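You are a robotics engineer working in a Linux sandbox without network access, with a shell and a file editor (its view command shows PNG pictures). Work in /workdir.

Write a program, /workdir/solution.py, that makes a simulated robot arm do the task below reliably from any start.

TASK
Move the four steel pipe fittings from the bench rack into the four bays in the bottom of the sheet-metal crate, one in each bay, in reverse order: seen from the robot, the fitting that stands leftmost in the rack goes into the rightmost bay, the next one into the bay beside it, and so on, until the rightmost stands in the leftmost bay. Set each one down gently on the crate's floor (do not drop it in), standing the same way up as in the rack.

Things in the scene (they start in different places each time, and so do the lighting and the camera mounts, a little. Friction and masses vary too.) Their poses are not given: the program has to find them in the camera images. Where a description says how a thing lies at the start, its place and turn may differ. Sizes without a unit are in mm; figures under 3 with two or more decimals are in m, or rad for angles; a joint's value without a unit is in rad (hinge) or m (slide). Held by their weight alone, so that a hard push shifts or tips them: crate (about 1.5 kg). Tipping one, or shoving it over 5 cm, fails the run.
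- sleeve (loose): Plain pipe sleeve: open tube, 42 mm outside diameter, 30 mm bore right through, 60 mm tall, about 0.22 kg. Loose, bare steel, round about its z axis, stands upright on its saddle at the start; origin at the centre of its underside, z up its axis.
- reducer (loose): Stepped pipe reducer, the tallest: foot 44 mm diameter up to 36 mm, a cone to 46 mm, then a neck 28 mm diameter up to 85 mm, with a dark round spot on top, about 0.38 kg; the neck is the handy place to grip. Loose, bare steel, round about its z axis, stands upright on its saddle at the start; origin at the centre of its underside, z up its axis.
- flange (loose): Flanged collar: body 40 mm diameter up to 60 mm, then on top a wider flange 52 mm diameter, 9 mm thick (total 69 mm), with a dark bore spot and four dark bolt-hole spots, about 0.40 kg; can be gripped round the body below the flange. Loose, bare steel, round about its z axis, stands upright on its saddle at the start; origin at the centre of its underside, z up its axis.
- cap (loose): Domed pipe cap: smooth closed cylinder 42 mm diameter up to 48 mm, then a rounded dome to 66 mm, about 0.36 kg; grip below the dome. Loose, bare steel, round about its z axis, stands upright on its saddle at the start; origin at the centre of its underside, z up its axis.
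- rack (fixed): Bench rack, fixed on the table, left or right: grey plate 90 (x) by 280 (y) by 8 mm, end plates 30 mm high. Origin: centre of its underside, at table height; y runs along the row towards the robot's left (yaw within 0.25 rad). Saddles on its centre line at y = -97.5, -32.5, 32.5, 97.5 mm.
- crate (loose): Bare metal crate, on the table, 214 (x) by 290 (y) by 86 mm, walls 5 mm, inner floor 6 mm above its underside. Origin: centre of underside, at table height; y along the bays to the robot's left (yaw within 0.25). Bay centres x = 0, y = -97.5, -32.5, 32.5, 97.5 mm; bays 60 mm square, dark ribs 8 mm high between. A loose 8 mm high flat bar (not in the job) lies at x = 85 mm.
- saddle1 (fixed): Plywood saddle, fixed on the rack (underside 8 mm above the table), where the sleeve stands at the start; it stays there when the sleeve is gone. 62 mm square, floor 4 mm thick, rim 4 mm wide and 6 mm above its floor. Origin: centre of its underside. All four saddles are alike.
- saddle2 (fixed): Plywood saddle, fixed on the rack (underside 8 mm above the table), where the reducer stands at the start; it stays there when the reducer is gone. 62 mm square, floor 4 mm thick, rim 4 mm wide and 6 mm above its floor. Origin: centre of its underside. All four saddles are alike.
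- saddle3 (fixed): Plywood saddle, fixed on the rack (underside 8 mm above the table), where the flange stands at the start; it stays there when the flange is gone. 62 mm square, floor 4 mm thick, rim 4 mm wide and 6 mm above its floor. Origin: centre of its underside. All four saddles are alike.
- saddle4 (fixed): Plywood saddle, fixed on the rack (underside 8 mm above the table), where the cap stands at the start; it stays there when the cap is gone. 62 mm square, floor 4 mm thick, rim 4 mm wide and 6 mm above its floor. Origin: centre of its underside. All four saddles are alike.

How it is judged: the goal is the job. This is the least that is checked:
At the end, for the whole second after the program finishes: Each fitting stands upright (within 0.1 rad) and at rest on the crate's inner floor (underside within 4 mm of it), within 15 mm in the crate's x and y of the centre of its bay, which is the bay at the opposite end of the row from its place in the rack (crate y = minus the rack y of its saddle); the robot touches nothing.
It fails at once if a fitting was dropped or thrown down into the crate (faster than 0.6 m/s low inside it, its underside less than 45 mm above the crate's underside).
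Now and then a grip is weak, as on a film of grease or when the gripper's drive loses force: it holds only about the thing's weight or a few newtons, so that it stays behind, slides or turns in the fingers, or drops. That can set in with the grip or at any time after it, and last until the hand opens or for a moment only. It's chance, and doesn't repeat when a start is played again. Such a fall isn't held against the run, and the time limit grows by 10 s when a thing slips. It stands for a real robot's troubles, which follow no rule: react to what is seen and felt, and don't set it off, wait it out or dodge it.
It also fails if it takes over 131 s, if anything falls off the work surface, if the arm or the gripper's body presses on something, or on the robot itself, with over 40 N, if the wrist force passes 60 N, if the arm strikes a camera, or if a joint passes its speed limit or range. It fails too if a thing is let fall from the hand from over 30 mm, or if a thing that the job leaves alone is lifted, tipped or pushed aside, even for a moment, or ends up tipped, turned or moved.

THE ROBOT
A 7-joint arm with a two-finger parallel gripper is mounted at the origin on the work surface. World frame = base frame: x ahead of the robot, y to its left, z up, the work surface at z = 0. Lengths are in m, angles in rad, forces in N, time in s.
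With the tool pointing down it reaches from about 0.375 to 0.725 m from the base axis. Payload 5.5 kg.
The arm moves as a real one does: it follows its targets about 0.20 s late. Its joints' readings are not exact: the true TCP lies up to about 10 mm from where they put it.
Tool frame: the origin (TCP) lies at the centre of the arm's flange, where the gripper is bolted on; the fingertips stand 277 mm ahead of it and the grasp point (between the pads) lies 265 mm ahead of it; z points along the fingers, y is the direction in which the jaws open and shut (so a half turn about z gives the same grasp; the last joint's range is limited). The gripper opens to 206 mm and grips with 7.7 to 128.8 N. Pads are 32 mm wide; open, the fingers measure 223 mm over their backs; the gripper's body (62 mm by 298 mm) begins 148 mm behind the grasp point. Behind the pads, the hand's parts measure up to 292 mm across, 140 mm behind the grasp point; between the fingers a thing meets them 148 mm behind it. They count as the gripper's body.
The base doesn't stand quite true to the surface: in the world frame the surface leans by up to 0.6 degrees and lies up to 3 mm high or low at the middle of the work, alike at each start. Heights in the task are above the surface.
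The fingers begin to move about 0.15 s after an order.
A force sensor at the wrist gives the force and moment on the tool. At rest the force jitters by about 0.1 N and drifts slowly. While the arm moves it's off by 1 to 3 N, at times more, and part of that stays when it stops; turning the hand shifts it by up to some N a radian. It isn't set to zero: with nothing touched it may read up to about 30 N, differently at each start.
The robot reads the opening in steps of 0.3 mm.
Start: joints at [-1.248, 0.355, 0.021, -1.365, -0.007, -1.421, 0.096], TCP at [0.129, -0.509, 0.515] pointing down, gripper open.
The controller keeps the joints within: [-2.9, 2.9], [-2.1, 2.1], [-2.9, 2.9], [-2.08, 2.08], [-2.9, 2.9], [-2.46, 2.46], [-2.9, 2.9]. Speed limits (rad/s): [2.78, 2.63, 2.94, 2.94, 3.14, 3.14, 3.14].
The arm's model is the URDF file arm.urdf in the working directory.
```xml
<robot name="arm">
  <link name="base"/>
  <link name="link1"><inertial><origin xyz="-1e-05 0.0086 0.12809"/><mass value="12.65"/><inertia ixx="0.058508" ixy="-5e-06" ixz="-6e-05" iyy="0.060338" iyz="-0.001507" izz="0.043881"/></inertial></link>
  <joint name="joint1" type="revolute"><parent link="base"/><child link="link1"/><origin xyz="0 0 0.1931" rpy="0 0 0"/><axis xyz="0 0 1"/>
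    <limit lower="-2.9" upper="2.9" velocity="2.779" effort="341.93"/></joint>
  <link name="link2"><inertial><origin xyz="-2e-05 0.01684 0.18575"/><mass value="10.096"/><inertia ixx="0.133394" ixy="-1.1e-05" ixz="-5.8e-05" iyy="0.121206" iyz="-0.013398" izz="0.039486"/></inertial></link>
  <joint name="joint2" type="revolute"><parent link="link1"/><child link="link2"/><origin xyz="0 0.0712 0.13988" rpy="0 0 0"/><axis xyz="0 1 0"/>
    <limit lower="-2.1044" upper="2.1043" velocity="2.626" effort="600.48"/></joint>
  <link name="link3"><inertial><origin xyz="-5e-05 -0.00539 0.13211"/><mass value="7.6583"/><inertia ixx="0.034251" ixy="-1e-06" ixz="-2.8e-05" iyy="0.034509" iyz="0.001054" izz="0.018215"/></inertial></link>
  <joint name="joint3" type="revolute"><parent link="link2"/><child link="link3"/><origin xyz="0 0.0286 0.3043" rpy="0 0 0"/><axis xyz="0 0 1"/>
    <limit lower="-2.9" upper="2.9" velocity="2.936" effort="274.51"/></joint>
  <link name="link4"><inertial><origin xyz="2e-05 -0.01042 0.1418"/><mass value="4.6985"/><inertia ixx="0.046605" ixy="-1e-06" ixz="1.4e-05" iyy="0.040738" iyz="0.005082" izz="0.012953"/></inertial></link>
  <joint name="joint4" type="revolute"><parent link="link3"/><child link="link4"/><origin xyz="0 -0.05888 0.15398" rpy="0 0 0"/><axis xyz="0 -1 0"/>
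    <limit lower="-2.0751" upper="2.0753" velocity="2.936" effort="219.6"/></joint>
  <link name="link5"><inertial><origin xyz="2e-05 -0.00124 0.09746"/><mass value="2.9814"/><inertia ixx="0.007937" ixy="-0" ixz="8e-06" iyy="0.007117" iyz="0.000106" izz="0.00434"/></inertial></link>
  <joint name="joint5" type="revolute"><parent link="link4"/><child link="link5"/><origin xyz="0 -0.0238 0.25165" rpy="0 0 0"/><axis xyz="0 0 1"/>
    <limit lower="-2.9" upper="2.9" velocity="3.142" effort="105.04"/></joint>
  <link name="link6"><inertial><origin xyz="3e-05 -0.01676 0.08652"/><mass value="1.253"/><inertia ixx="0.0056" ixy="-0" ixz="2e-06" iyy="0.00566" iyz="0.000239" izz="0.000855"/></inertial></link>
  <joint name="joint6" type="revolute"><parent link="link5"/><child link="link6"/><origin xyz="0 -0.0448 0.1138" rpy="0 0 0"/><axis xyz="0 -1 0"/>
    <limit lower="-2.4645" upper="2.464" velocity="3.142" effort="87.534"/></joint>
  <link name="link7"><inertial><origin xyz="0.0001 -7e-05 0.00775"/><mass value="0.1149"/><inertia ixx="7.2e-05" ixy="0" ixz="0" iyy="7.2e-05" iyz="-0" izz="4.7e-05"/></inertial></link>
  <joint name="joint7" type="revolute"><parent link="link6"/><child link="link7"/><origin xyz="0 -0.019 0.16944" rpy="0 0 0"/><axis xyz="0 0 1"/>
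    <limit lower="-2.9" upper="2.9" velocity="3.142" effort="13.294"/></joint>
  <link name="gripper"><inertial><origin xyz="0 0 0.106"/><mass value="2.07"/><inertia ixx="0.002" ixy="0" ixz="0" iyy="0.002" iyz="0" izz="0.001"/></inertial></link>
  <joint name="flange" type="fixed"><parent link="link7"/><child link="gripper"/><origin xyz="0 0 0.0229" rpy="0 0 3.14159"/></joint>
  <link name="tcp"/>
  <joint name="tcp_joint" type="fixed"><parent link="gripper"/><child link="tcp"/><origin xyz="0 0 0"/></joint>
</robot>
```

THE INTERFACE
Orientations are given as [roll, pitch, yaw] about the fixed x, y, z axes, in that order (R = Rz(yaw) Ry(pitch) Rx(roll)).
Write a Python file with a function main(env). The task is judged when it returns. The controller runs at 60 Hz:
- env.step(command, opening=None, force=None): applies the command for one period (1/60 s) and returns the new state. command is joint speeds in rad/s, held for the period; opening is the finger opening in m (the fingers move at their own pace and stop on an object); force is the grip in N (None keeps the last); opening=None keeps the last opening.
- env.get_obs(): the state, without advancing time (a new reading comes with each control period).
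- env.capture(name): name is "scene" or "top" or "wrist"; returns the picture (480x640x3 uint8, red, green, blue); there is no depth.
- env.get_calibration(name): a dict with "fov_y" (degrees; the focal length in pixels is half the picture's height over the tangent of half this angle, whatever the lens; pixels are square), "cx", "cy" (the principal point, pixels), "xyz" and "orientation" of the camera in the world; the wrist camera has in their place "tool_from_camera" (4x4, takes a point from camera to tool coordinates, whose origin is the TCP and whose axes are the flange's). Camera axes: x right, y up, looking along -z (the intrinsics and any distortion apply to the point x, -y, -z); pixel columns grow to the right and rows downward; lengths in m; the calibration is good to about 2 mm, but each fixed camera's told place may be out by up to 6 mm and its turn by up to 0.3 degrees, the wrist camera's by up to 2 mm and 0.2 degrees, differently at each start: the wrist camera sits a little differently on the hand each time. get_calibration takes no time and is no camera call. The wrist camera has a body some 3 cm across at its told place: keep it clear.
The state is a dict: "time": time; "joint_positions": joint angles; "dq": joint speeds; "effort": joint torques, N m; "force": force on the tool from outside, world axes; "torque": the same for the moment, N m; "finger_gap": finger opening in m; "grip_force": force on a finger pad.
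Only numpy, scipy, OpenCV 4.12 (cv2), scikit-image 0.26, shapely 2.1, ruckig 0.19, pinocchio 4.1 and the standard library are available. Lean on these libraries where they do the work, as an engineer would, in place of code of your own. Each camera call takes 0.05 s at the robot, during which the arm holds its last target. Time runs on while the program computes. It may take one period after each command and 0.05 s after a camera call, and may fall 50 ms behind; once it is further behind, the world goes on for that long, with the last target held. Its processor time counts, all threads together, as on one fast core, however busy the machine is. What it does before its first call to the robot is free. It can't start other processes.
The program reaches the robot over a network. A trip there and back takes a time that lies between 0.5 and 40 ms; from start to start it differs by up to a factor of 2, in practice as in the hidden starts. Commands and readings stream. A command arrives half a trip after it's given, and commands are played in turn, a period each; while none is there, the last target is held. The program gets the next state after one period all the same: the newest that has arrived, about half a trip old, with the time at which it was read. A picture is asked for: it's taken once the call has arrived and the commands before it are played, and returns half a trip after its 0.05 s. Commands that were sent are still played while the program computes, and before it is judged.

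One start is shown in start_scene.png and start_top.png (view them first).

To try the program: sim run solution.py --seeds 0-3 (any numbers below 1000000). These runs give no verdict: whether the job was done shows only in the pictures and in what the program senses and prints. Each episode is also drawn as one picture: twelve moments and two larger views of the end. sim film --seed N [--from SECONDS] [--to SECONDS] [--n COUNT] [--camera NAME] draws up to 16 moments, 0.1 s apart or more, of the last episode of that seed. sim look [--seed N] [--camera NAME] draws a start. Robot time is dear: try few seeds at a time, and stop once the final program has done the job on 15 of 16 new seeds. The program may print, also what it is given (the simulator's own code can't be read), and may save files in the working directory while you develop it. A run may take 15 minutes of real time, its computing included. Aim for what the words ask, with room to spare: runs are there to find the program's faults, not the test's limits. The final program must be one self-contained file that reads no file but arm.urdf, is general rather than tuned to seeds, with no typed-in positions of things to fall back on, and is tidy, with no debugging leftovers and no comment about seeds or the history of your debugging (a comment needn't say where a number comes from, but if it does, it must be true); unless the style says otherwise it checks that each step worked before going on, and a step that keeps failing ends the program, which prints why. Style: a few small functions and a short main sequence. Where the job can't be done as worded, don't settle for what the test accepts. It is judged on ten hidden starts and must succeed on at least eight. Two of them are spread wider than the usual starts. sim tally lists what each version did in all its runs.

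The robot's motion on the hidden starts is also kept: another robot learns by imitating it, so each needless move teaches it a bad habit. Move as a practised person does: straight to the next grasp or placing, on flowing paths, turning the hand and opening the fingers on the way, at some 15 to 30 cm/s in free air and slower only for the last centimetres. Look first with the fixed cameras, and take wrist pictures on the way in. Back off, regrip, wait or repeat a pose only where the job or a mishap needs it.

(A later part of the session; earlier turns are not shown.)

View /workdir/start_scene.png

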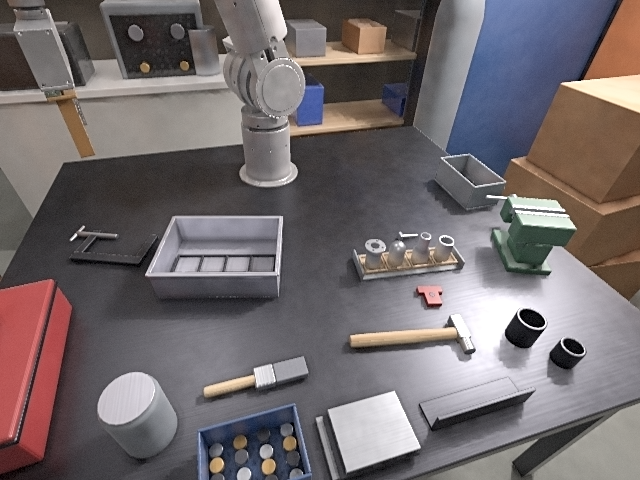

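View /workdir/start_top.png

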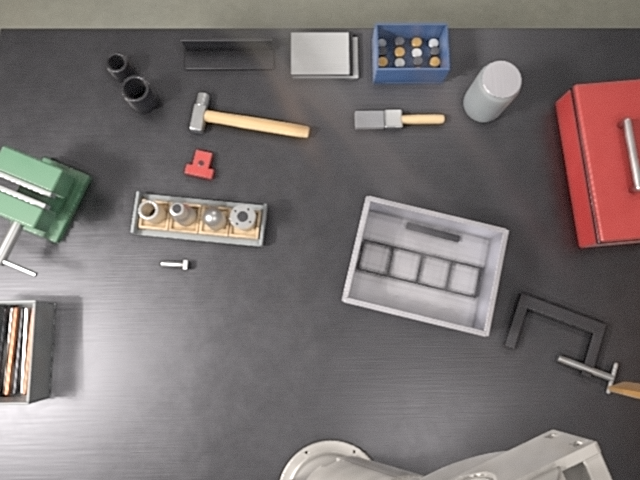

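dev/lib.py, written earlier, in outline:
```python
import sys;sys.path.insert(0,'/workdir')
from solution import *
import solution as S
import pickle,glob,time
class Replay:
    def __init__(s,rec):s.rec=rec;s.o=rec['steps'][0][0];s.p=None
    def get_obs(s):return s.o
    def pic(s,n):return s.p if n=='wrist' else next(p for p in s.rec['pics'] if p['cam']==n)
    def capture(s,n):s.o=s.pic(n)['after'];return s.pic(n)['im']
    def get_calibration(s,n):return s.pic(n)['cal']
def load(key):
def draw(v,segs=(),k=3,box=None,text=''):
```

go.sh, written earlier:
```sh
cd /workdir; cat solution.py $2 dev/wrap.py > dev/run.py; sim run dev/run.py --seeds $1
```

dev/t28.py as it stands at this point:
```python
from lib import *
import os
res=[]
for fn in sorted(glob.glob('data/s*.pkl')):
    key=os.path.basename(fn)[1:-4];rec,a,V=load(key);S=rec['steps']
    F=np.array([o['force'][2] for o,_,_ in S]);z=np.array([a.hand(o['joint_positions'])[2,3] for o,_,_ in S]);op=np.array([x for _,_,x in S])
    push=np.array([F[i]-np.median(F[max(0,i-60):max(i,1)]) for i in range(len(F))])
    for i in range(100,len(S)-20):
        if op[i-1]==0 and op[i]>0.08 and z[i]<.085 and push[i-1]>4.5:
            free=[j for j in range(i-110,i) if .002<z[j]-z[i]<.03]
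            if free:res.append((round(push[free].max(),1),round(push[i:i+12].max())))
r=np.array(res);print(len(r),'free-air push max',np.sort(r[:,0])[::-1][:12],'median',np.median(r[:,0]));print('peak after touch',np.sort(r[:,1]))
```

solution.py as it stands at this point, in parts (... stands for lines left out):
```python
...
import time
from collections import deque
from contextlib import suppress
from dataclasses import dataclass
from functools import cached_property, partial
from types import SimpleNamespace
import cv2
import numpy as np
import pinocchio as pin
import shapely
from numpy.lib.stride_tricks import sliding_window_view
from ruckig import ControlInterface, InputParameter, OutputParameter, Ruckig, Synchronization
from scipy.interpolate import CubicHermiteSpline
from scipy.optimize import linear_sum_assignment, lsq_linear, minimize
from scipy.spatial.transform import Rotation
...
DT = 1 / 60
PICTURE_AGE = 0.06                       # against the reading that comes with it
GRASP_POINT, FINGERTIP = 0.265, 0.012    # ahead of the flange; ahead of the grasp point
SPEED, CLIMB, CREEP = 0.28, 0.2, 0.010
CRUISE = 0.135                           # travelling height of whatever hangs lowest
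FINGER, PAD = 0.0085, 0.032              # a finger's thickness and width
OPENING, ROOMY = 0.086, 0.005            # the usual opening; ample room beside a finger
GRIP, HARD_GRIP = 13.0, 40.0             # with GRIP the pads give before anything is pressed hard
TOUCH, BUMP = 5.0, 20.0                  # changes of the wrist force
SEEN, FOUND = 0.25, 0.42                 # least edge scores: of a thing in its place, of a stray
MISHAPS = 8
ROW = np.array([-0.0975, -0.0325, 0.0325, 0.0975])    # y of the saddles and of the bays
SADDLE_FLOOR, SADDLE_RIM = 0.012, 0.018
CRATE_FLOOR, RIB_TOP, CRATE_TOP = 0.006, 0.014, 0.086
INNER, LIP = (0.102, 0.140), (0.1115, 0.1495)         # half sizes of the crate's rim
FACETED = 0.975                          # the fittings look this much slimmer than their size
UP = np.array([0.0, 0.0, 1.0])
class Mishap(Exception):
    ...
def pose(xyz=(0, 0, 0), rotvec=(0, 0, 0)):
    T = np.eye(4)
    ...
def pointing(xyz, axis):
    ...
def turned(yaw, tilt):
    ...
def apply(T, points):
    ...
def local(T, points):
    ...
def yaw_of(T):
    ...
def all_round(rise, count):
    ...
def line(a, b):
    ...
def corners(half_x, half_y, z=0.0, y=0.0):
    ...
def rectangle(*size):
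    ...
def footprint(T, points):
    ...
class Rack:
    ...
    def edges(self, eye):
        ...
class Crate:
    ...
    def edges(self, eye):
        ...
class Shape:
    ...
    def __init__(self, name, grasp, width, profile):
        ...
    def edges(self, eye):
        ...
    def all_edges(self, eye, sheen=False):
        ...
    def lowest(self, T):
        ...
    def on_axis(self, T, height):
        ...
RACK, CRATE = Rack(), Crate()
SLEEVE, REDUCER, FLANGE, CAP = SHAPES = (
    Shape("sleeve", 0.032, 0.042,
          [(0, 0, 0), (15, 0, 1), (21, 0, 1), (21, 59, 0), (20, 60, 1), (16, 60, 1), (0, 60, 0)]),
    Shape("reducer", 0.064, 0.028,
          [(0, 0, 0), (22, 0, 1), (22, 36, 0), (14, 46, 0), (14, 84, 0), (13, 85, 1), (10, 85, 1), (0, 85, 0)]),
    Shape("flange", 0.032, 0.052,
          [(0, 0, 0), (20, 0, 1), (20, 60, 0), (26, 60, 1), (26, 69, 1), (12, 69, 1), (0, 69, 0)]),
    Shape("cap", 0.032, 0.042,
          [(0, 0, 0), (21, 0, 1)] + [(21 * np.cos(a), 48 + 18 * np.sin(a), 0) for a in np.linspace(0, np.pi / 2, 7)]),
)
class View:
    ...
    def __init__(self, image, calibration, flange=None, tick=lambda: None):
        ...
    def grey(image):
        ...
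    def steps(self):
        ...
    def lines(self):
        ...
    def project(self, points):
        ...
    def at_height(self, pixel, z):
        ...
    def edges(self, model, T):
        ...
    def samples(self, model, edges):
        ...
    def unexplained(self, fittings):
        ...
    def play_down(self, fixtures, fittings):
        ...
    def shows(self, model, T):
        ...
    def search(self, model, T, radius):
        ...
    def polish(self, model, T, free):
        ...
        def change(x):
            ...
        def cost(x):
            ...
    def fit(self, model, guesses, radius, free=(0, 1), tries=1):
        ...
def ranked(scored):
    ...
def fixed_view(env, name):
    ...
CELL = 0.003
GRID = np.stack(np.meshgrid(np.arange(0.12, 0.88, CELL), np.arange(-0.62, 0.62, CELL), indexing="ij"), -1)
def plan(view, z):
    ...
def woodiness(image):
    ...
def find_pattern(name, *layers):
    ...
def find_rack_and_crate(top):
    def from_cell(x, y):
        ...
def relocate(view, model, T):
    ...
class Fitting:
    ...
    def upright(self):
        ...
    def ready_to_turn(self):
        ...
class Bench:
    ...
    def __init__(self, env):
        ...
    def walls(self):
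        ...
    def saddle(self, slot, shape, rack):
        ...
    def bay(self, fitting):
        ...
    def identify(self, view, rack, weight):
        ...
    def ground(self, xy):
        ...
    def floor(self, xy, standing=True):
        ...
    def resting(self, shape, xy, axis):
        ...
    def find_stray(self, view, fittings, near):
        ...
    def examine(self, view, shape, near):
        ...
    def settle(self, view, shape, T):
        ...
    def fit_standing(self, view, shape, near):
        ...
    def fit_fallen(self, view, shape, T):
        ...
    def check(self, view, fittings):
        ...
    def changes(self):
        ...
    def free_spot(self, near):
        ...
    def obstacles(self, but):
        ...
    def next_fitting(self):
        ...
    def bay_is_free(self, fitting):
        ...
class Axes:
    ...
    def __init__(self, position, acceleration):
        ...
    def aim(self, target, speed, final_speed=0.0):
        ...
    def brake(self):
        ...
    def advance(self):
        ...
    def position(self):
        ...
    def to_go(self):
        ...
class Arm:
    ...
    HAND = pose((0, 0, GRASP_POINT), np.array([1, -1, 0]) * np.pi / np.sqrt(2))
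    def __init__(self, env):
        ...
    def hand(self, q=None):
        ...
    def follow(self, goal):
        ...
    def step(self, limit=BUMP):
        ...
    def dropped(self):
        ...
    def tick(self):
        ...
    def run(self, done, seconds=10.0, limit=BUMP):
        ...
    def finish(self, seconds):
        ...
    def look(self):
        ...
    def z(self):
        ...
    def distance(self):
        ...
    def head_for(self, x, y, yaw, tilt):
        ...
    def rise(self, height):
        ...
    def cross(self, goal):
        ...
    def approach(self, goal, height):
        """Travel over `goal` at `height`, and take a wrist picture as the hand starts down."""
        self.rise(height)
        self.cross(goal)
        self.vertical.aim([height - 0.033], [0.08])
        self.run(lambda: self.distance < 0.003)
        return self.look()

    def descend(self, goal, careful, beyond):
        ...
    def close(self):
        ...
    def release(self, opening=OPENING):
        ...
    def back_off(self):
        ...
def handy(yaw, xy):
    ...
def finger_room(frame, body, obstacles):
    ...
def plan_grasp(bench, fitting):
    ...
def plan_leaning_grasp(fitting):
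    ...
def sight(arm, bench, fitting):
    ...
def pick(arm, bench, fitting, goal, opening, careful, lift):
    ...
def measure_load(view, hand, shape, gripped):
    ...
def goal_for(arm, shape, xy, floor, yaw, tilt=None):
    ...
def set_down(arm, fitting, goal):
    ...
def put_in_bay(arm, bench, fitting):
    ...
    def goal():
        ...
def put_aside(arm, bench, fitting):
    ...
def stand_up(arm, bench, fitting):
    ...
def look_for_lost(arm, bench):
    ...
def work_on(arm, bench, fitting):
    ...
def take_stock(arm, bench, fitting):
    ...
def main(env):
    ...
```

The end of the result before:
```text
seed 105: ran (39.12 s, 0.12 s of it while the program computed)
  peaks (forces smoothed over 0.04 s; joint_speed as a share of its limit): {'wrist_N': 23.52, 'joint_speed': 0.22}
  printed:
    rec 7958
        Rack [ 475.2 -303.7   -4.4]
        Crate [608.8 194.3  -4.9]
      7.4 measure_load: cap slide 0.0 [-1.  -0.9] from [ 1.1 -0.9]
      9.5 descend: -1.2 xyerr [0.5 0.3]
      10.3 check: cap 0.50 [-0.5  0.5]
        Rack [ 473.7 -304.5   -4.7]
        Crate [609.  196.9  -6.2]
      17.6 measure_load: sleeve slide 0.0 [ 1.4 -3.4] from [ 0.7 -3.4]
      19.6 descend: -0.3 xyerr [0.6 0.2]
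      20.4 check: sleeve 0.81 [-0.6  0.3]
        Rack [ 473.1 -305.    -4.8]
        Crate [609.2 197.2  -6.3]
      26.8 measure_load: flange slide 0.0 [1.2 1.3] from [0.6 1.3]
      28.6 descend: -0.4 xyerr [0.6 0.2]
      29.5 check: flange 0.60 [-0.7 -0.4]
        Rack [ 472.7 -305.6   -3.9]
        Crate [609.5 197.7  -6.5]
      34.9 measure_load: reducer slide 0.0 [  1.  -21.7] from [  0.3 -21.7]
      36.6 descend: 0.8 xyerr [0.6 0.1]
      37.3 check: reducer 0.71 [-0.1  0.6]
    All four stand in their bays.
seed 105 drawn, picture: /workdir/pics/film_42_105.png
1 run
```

```bash
cd /workdir && cat > dev/t29.py <<'E'
from lib import *
np.set_printoptions(precision=1,suppress=True,linewidth=200)
rec,a,V=load('7958');W=[v for v in V if v.cam=='wrist'];cal=[p for p in rec['pics'] if p['cam']=='wrist'][1]['cal']
b=Bench(a.env);print('top crate',b.crate[:3,3]*1e3,yaw_of(b.crate));C=relocate(W[1],CRATE,b.crate);print('wrist crate',C[:3,3]*1e3,yaw_of(C),'hand in crate',local(C,W[1].hand[:3,3])*1e3)
def frames(fn,n,w,h):
    im=cv2.imread(fn)[...,::-1]
    return [cv2.resize(im[i//n*h:(i//n+1)*h,i%n*w:(i%n+1)*w],(640,480),interpolation=cv2.INTER_CUBIC) for i in range(n*(len(im)//h))]
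out=[]
for name,im in [('8.0big',frames('pics/part_9_105.png',2,600,450)[3]),('7.4',frames('pics/part_5_105.png',4,300,225)[8])]+list(zip(np.arange(77,82)/10,frames('pics/part_8_105.png',4,300,225))):
    v=View(np.ascontiguousarray(im),cal,W[1].flange);v.t=0
    g=[pose(z*UP)@C@pose(rotvec=y*UP) for z in np.arange(-.01,.07,.006) for y in(-.02,0,.02)]
    sc,T=v.fit(CRATE,g,.04,(0,1,2,5),tries=4);print(name,round(sc,2),'hand in crate',local(T,W[1].hand[:3,3])*1e3)
# score landscape along y in the re-run picture
v=W[1];print([ (dy,round(float(v.polish(CRATE,C@pose((0,dy/1e3,0)),(0,2,5))[0]),2)) for dy in range(-36,37,3)])
g=[pose(z*UP)@b.crate@pose(rotvec=y*UP) for z in(-.007,0,.007) for y in(-.02,0,.02)]
for T in g:
    s,R=v.search(CRATE,T,.024);print(round(float(s),2),local(C,R[:3,3])*1e3)
sheet([draw(v,[v.edges(CRATE,C)],2)],1)
E
python3 dev/t29.py
```

View /workdir/a.png

```text
top crate [618. 211.   0.] -2.7755575615628914e-16
wrist crate [608.8 194.3  -4.9] 0.006180607485896387 hand in crate [  4.   85.8 178.2]
8.0big 0.49 hand in crate [  7.3 121.3 132.8]
7.4 0.55 hand in crate [ 14.5 105.1 167.5]
7.7 0.51 hand in crate [ 13.2 105.9 148.4]
7.8 0.53 hand in crate [ 11.9 111.1 147.1]
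7.9 0.54 hand in crate [  9.7 117.1 143.1]
8.0 0.51 hand in crate [  7.2 121.5 133.1]
8.1 0.48 hand in crate [  5.7 120.5 115.5]
[(-36, 0.45), (-33, 0.46), (-30, 0.45), (-27, 0.44), (-24, 0.44), (-21, 0.45), (-18, 0.45), (-15, 0.46), (-12, 0.45), (-9, 0.41), (-6, 0.42), (-3, 0.51), (0, 0.5), (3, 0.52), (6, 0.44), (9, 0.43), (12, 0.38), (15, 0.45), (18, 0.46), (21, 0.44), (24, 0.49), (27, 0.47), (30, 0.44), (33, 0.43), (36, 0.42)]
0.23 [-0.7  1.2 -2.1]
0.31 [-0.4 22.5 -2.1]
0.29 [ 0.4  3.1 -2.1]
0.26 [-0.5 -0.4  4.9]
0.35 [-0.5 -1.3  4.9]
0.27 [-0.5 -0.4  4.9]
0.2 [ 0.6  0.8 11.9]
0.3 [ 1.5  0.8 11.9]
0.23 [ 1.5 -0.1 11.9]
```

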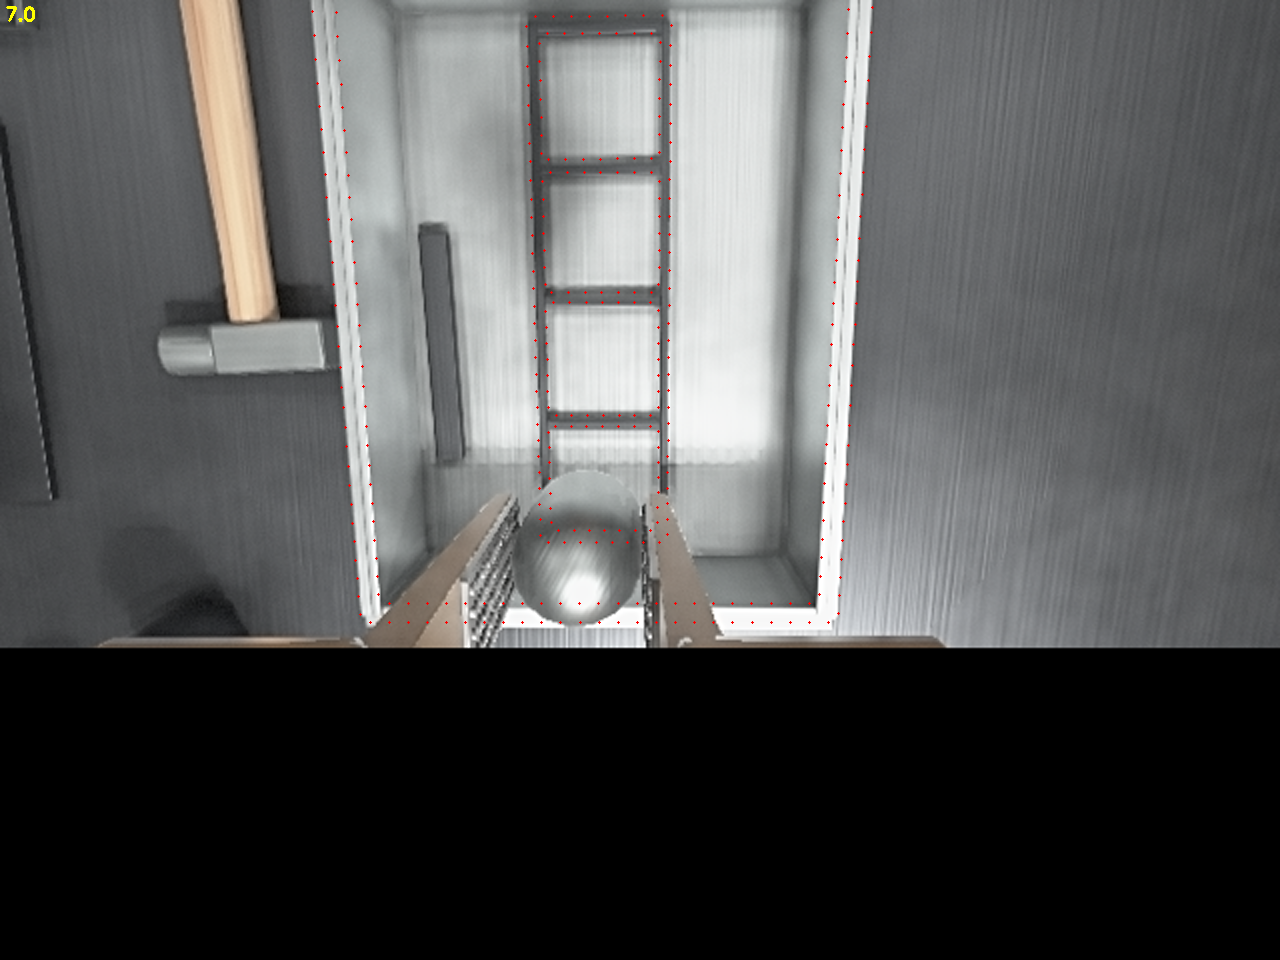

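```bash
cd /workdir && cat > dev/t30.py <<'E'
from lib import *
import os
np.set_printoptions(precision=2,suppress=True,linewidth=200)
keys=sys.argv[1:] or [os.path.basename(f)[1:-4] for f in sorted(glob.glob('data/s*.pkl'))]
R=[]
for key in keys:
    rec,a,V=load(key);b=Bench(a.env);P=[p for p in rec['pics'] if p['cam']=='wrist'];W=[v for v in V if v.cam=='wrist']
    top={'R':b.rack.copy(),'C':b.crate.copy()};cur=dict(top);off={}
    for p,v in zip(P,W):
        o=p['after'];q=o['joint_positions']-.06*o['dq'];vel=(a.hand(q+.01*(o['dq']+p['before']['dq'])/2)[:3,3]-a.hand(q)[:3,3])/.01
        for k,M in(('R',RACK),('C',CRATE)):
            d=abs(local(cur[k],v.hand[:3,3]))
            if d[0]<.03 and d[1]<.13:
                try:T=relocate(v,M,cur[k])
                except Mishap:continue
                cur[k]=T;off.setdefault(k,(T-top[k])[:2,3]*1e3)
                def at(dy):
                    pts,ex,_,sh=v.samples(M,v.edges(M,T@pose((0,dy/1e3,0))));return np.vdot(cv2.remap(v.steps,pts[None],None,cv2.INTER_LINEAR),ex)/sh
                s=at(0);alt=max(at(dy) for dy in range(-40,41) if abs(dy)>7)
                R.append((k=='C',v.gap<.06,np.hypot(*vel[:2]),vel[2],s,s-alt))
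    print(key,off)
R=np.array(R)
for c in 0,1:
  for lo,hi in(0,.03),(.03,.08),(.08,.12),(.12,.16),(.16,.4):
    m=(R[:,0]==c)&(R[:,2]>=lo)&(R[:,2]<hi)
    if m.any():print('crate' if c else 'rack',lo,hi,m.sum(),'held',R[m,1].mean().round(2),'score',np.percentile(R[m,4],[0,50]),'margin',np.percentile(R[m,5],[0,10,50]))
E
python3 dev/t30.py
```

```text
1007 {'R': array([ -4.03, -21.27]), 'C': array([ -8.01, -12.08])}
1920 {'R': array([-5.27,  4.74]), 'C': array([-3.27, -3.17])}
1926 {'R': array([-3.37,  7.4 ]), 'C': array([ 1.02, -1.52])}
2006 {'R': array([ 0.32, -7.38]), 'C': array([  5.22, -13.58])}
2265 {'R': array([ -5.04, -15.88])}
2293 {'R': array([-2.72, -5.63]), 'C': array([ 2.29, -9.74])}
2923 {'R': array([ -1.49, -16.4 ]), 'C': array([-2.36, -7.5 ])}
3405 {'R': array([ -3.33, -10.57]), 'C': array([-4.46,  1.37])}
4534 {'R': array([-15.22,   1.4 ]), 'C': array([ -8.42, -10.37])}
7138 {'R': array([-4.95, -5.28]), 'C': array([-4.81,  4.22])}
7827 {'R': array([ -3.66, -19.77]), 'C': array([ -4.25, -10.15])}
7958 {'R': array([-13.84,  -4.65]), 'C': array([ -9.24, -16.66])}
8574 {'R': array([ -0.2 , -11.12]), 'C': array([-1.77, -4.06])}
8658 {'R': array([  0.35, -11.54]), 'C': array([-0.55,  4.31])}
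9522 {'R': array([ -9.96, -17.07]), 'C': array([-11. ,  -3.3])}
rack 0 0.03 3 held 1.0 score [0.49 0.51] margin [0.16 0.16 0.16]
rack 0.16 0.4 56 held 0.0 score [0.4  0.59] margin [0.09 0.13 0.18]
crate 0 0.03 47 held 0.02 score [0.38 0.48] margin [-0.03  0.02  0.15]
crate 0.03 0.08 10 held 0.0 score [0.45 0.52] margin [0.03 0.04 0.2 ]
crate 0.16 0.4 54 held 0.96 score [0.3 0.5] margin [-0.    0.06  0.14]
```

```bash
cd /workdir && python3 - <<'E'
s=open('solution.py').read()
def rep(a,b):
    global s
    assert s.count(a)==1,a
    s=s.replace(a,b)
rep('''        self.vertical.aim([height - 0.033], [0.08])
        self.run(lambda: self.distance < 0.003)
        return self.look()
''','''        self.vertical.aim([height - 0.038], [0.05])
        self.run(lambda: self.distance < 0.001)
        self.run(lambda: np.linalg.norm(self.hand()[:2, 3] - goal[:2]) < 0.005, 0.25)    # lest the picture blur
        return self.look()
''')
open('solution.py','w').write(s)
E
cat > dev/t31.py <<'E'
from lib import *
import os
np.set_printoptions(precision=2,suppress=True,linewidth=200)
for key in sys.argv[1:]:
    rec,a,V=load(key);b=Bench(a.env);P=[p for p in rec['pics'] if p['cam']=='wrist'];W=[v for v in V if v.cam=='wrist']
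    cur={'R':b.rack.copy(),'C':b.crate.copy()};o2=[]
    for p,v in zip(P,W):
        o=p['after'];q=o['joint_positions']-.06*o['dq'];vel=(a.hand(q+.01*(o['dq']+p['before']['dq'])/2)[:3,3]-a.hand(q)[:3,3])/.01
        for k,M in(('R',RACK),('C',CRATE)):
            d=abs(local(cur[k],v.hand[:3,3]))
            if d[0]<.03 and d[1]<.13 and (k=='R')==(v.gap>.06):
                T=cur[k]=relocate(v,M,cur[k])
                def at(dy):
                    pts,ex,_,sh=v.samples(M,v.edges(M,T@pose((0,dy/1e3,0))));return np.vdot(cv2.remap(v.steps,pts[None],None,cv2.INTER_LINEAR),ex)/sh
                s=at(0);alt=max(at(dy) for dy in range(-40,41) if abs(dy)>7)
                o2.append(f'{k} v{np.hypot(*vel[:2]):.2f} {s:.2f}/{s-alt:.2f}')
    print(key,' | '.join(o2[:8]))
E
python3 dev/t31.py 1007 1920 1926 2006 2293 2923 3405 4534 7138 7827 7958 8574 8658 9522; cp data/s7958.pkl data/s7958a.pkl; bash dev/go.sh 105 dev/g.py; python3 dev/t31.py 7958
```

```text
1007 R v0.21 0.46/0.09 | C v0.20 0.43/0.14 | R v0.18 0.51/0.15 | C v0.19 0.47/0.10 | R v0.17 0.49/0.14 | C v0.19 0.49/0.05 | R v0.17 0.48/0.14 | C v0.18 0.51/0.07
1920 R v0.21 0.62/0.18 | C v0.17 0.55/0.09 | R v0.18 0.65/0.24 | C v0.22 0.48/0.14 | R v0.20 0.65/0.22 | C v0.18 0.44/0.18 | R v0.20 0.72/0.22 | C v0.20 0.37/0.15
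1926 R v0.21 0.47/0.14 | C v0.18 0.52/0.05 | R v0.17 0.54/0.16 | C v0.19 0.46/0.11 | R v0.20 0.57/0.16 | C v0.19 0.47/0.14 | R v0.18 0.60/0.17 | C v0.18 0.30/0.12
2006 R v0.20 0.60/0.14 | R v0.18 0.64/0.23 | C v0.19 0.56/0.11 | R v0.19 0.62/0.23 | C v0.19 0.55/0.15 | R v0.17 0.67/0.24 | C v0.18 0.53/0.20 | R v0.18 0.75/0.23
2293 R v0.22 0.40/0.09 | C v0.20 0.44/0.06 | R v0.17 0.53/0.14 | C v0.20 0.47/0.15 | R v0.21 0.47/0.09 | C v0.19 0.46/0.18 | C v0.22 0.41/0.16 | R v0.20 0.54/0.16
2923 R v0.21 0.60/0.16 | C v0.20 0.45/0.18 | R v0.19 0.54/0.16 | C v0.21 0.51/0.15
3405 R v0.20 0.59/0.13 | C v0.18 0.53/0.17 | R v0.19 0.63/0.21 | C v0.16 0.58/0.16 | R v0.19 0.64/0.22 | C v0.19 0.56/0.04 | R v0.17 0.58/0.14 | C v0.17 0.61/0.15
4534 R v0.20 0.53/0.13 | C v0.21 0.44/0.03 | R v0.19 0.61/0.21 | C v0.20 0.44/0.09 | R v0.18 0.64/0.24 | C v0.19 0.49/0.21 | R v0.19 0.67/0.21
7138 R v0.23 0.59/0.18 | C v0.20 0.53/0.22 | R v0.17 0.57/0.21 | R v0.18 0.57/0.21 | C v0.17 0.55/0.14 | R v0.18 0.57/0.19 | C v0.18 0.55/0.10 | R v0.17 0.51/0.12
7827 R v0.20 0.65/0.18 | C v0.20 0.47/0.16 | R v0.18 0.58/0.17 | C v0.02 0.51/0.19 | R v0.17 0.60/0.21 | C v0.19 0.49/0.11 | R v0.18 0.56/0.18 | C v0.20 0.54/0.12
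7958 R v0.20 0.55/0.19 | C v0.19 0.50/-0.00 | R v0.19 0.58/0.21 | C v0.20 0.56/0.14 | R v0.18 0.60/0.22 | C v0.20 0.51/0.18 | R v0.20 0.69/0.21
8574 R v0.19 0.61/0.13 | C v0.19 0.53/0.23 | R v0.19 0.65/0.22 | C v0.21 0.55/0.15 | R v0.20 0.65/0.22 | C v0.20 0.55/0.10 | R v0.21 0.58/0.19 | C v0.22 0.60/0.12
8658 R v0.20 0.62/0.16 | C v0.18 0.48/0.20 | R v0.19 0.61/0.22 | C v0.20 0.52/0.17 | R v0.20 0.53/0.14 | C v0.18 0.46/0.11 | C v0.19 0.45/0.07 | C v0.18 0.43/0.10
9522 R v0.19 0.65/0.18 | C v0.19 0.48/0.20 | R v0.19 0.56/0.16 | C v0.17 0.48/0.15 | R v0.19 0.62/0.20 | C v0.19 0.51/0.11 | R v0.18 0.60/0.18 | C v0.19 0.53/0.10
seed 105: ran (43.13 s, 0.12 s of it while the program computed)
  peaks (forces smoothed over 0.04 s; joint_speed as a share of its limit): {'wrist_N': 21.89, 'joint_speed': 0.22}
  printed:
    rec 7958
        Rack [ 474.9 -303.5   -3.6]
        Crate [608.6 196.2  -4.9]
      7.7 measure_load: cap slide 0.0 [-1.  -0.7] from [ 1.1 -0.8]
      9.6 descend: -0.1 xyerr [0.5 0.2]
      10.4 check: cap 0.52 [-1.1 -0.2]
        Rack [ 473.8 -303.7   -5.4]
        Crate [608.7 196.9  -5.6]
      18.1 measure_load: sleeve slide 0.0 [ 0.7 -3.2] from [ 0.7 -3.2]
      20.1 descend: -1.6 xyerr [0.6 0.2]
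      21.0 check: sleeve 0.80 [-0.4  0.1]
        Rack [ 473.5 -304.6   -4.9]
        Crate [608.7 197.   -5.5]
      27.8 measure_load: flange slide 0.0 [1.3 1.3] from [0.6 1.3]
      29.7 descend: -1.2 xyerr [0.6 0.2]
      30.5 check: flange 0.60 [-0.9 -1.3]
        Rack [ 473.1 -305.1   -3.9]
    Trouble with the reducer at 34.3 s: it slipped out of the fingers.
        Rack [ 473.1 -304.7   -4.4]
        Crate [609.5 197.4  -5.9]
      39.0 measure_load: reducer slide 0.0 [  1.6 -23.1] from [  1.6 -23.1]
      40.7 descend: 1.1 xyerr [0.7 0. ]
      41.3 check: reducer 0.71 [ 0.4 -1. ]
    All four stand in their bays.
seed 105 drawn, picture: /workdir/pics/film_43_105.png
1 run
7958 R v0.05 0.57/0.19 | C v0.07 0.54/0.09 | R v0.03 0.59/0.24 | C v0.04 0.55/0.09 | R v0.05 0.59/0.18 | C v0.04 0.53/0.17 | R v0.05 0.68/0.20 | R v0.00 0.67/0.21
```

```bash
cd /workdir && cat > dev/t32.py <<'E'
from lib import *
np.set_printoptions(precision=2,suppress=True,linewidth=200)
out=[]
for key,i in(('7958',1),('7958',4),('4534',1),('1926',1)):
    rec,a,V=load(key);b=Bench(a.env);W=[v for v in V if v.cam=='wrist'];v=W[i];T=relocate(v,CRATE,b.crate)
    E=v.edges(CRATE,T);L=local(T,E.reshape(-1,3)).reshape(-1,2,3);cross=abs(L[:,0,0]-L[:,1,0])>1e-3
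    print(key,i)
    for y in np.unique(L[cross,0,1].round(4)):
        m=cross&(abs(L[:,0,1]-y)<1e-4);r=[]
        for dy in range(-6,7):
            pts,ex,ins,sh=v.samples(CRATE,E[m]+T[:3,1]*dy/1e3);r.append(np.vdot(cv2.remap(v.steps,pts[None],None,cv2.INTER_LINEAR),ex))
        if sh>0:print(f'{y*1e3:7.1f} z{L[m,0,2][0]*1e3:3.0f} n{m.sum():3d}',np.array(r))
    out.append(draw(v,[E],3,(150,0,450,330)))
sheet(out,2)
E
python3 dev/t32.py
```

View /workdir/a.png

```text
7958 1
  -67.5 z 14 n  7 [ 0.25  0.54  0.64  0.55  0.36  0.39  0.46  0.24 -0.16 -0.42 -0.49 -0.25 -0.16]
  -62.5 z  6 n  7 [-0.28  0.11  0.4   0.52  0.31  0.09  0.42  0.51  0.5   0.54  0.49  0.24  0.  ]
   -2.5 z 14 n  7 [ 0.53  0.66  0.66  0.52  0.2   0.16  0.23  0.1  -0.17 -0.42 -0.64 -0.7  -0.57]
    2.5 z  6 n  7 [-0.21 -0.17  0.06  0.32  0.56  0.68  0.64  0.42  0.3   0.42  0.51  0.46  0.3 ]
   62.5 z  6 n  7 [ 0.8   0.82  0.73  0.46  0.02 -0.16 -0.37 -0.52 -0.51 -0.44 -0.55 -0.7  -0.73]
   67.5 z 14 n  7 [0.31 0.47 0.52 0.46 0.49 0.67 0.74 0.66 0.41 0.19 0.31 0.33 0.18]
  127.5 z  6 n  7 [0.1  0.11 0.07 0.06 0.13 0.23 0.27 0.22 0.08 0.07 0.12 0.17 0.19]
  132.5 z 14 n  8 [-0.22 -0.12 -0.07 -0.07 -0.07 -0.05 -0.08 -0.19 -0.31 -0.33 -0.31 -0.32 -0.32]
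  140.0 z 86 n 23 [ 0.08  0.06  0.05  0.03  0.1   0.32  0.4   0.37  0.25  0.   -0.08 -0.02  0.06]
  149.5 z 86 n 25 [ 0.05  0.05 -0.02 -0.06 -0.02  0.11  0.21  0.21  0.07 -0.06 -0.07 -0.05 -0.  ]
7958 4
 -149.5 z 86 n 25 [ 0.02 -0.   -0.06 -0.13  0.21  0.73  0.8   0.49 -0.13 -0.28 -0.4   0.18  0.41]
 -140.0 z 86 n 23 [ 0.37  0.13 -0.44 -0.43 -0.49 -0.2   0.6   0.57  0.09 -0.05  0.01  0.04  0.05]
 -132.5 z 14 n  8 [ 0.41  0.28  0.08  0.03  0.12  0.14 -0.02 -0.19 -0.3  -0.32 -0.17 -0.21 -0.42]
 -127.5 z  6 n  7 [0.18 0.3  0.36 0.23 0.14 0.35 0.47 0.44 0.51 0.53 0.42 0.22 0.11]
  -67.5 z 14 n  7 [ 0.56  0.58  0.49  0.2   0.2   0.43  0.42  0.01 -0.38 -0.65 -0.73 -0.64 -0.32]
  -62.5 z  6 n  7 [-0.48 -0.33  0.12  0.48  0.69  0.72  0.57  0.28  0.28  0.47  0.5   0.4   0.2 ]
   -2.5 z  6 n  7 [ 0.73  0.74  0.63  0.34  0.22  0.31  0.2  -0.17 -0.37 -0.44 -0.64 -0.76 -0.71]
    2.5 z 14 n  7 [-0.21  0.15  0.37  0.43  0.63  0.76  0.71  0.49  0.26  0.34  0.41  0.35  0.22]
   62.5 z  6 n  7 [ 0.19  0.19  0.09 -0.02 -0.11 -0.27 -0.3  -0.29 -0.13  0.03  0.16  0.3   0.3 ]
   67.5 z 14 n  7 [ 0.3   0.09 -0.06 -0.19 -0.31 -0.18  0.01 -0.07 -0.22 -0.23 -0.11 -0.08 -0.14]
  127.5 z  6 n  7 [-0.06 -0.09 -0.17 -0.27 -0.28 -0.23 -0.08  0.04  0.12  0.22  0.31  0.38  0.37]
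4534 1
 -132.5 z 14 n  8 [ 0.29  0.27  0.17  0.05  0.06  0.22  0.31  0.16 -0.18 -0.38 -0.38 -0.15  0.03]
 -127.5 z  6 n  7 [0.03 0.3  0.43 0.34 0.05 0.14 0.47 0.57 0.56 0.56 0.51 0.37 0.2 ]
  -67.5 z 14 n  7 [ 0.44  0.44  0.51  0.53  0.44  0.39  0.45  0.47  0.25 -0.37 -0.67 -0.69 -0.4 ]
  -62.5 z  6 n  7 [-0.48 -0.45 -0.13  0.48  0.7   0.66  0.33  0.    0.11  0.42  0.54  0.5   0.27]
   -2.5 z 14 n  7 [ 0.53  0.58  0.59  0.52  0.34  0.19  0.27  0.34  0.12 -0.44 -0.69 -0.67 -0.43]
    2.5 z 14 n  7 [-0.19 -0.27 -0.34 -0.12  0.44  0.69  0.67  0.43  0.09  0.07  0.33  0.47  0.43]
   62.5 z  6 n  7 [ 0.53  0.52  0.55  0.51  0.4   0.35  0.44  0.55  0.47  0.12 -0.29 -0.46 -0.44]
   67.5 z 14 n  7 [-0.46 -0.54 -0.4  -0.    0.37  0.45  0.35  0.07  0.04  0.31  0.51  0.57  0.51]
  127.5 z  6 n  7 [-0.06 -0.21 -0.31 -0.31 -0.18  0.01  0.14  0.1  -0.09 -0.18  0.05  0.35  0.43]
  132.5 z 14 n  8 [ 0.01 -0.02  0.02  0.   -0.05 -0.2  -0.31 -0.27 -0.08  0.13  0.21  0.07 -0.06]
  140.0 z 86 n 23 [ 0.01 -0.   -0.    0.02  0.03  0.12  0.25  0.28  0.2   0.11  0.04  0.06  0.11]
  149.5 z 86 n 25 [-0.09 -0.06 -0.08 -0.1  -0.01  0.11  0.15  0.1   0.12  0.05  0.02 -0.   -0.  ]
1926 1
 -132.5 z 14 n  8 [ 0.26  0.23  0.22  0.21  0.18  0.14  0.14  0.12  0.1   0.06 -0.02 -0.05 -0.08]
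 -127.5 z  6 n  7 [-0.12 -0.07 -0.01  0.04  0.08  0.19  0.37  0.45  0.47  0.49  0.52  0.52  0.47]
  -67.5 z 14 n  7 [ 0.24  0.32  0.34  0.41  0.52  0.57  0.54  0.45  0.33  0.18 -0.04 -0.24 -0.38]
  -62.5 z  6 n  7 [-0.53 -0.44 -0.31 -0.15  0.06  0.26  0.39  0.45  0.45  0.44  0.47  0.48  0.43]
   -2.5 z  6 n  7 [ 0.21  0.29  0.45  0.58  0.61  0.55  0.42  0.32  0.21  0.02 -0.18 -0.35 -0.44]
    2.5 z 14 n  7 [-0.54 -0.41 -0.29 -0.17  0.03  0.22  0.36  0.44  0.45  0.44  0.42  0.41  0.39]
   62.5 z  6 n  7 [ 0.31  0.44  0.49  0.49  0.5   0.53  0.57  0.54  0.41  0.21  0.07 -0.06 -0.24]
   67.5 z 14 n  7 [-0.57 -0.5  -0.33 -0.13  0.    0.12  0.29  0.32  0.28  0.29  0.37  0.42  0.42]
  127.5 z  6 n  7 [-0.1  -0.18 -0.05  0.14  0.22  0.22  0.18  0.06 -0.04 -0.06 -0.04 -0.07 -0.07]
  132.5 z 14 n  8 [-0.01  0.02  0.02 -0.03 -0.02  0.01  0.    0.01  0.04  0.06  0.04  0.04  0.06]
  140.0 z 86 n 23 [ 0.03  0.05  0.09  0.13  0.13  0.11  0.05  0.02  0.08  0.14  0.14  0.09 -0.01]
```

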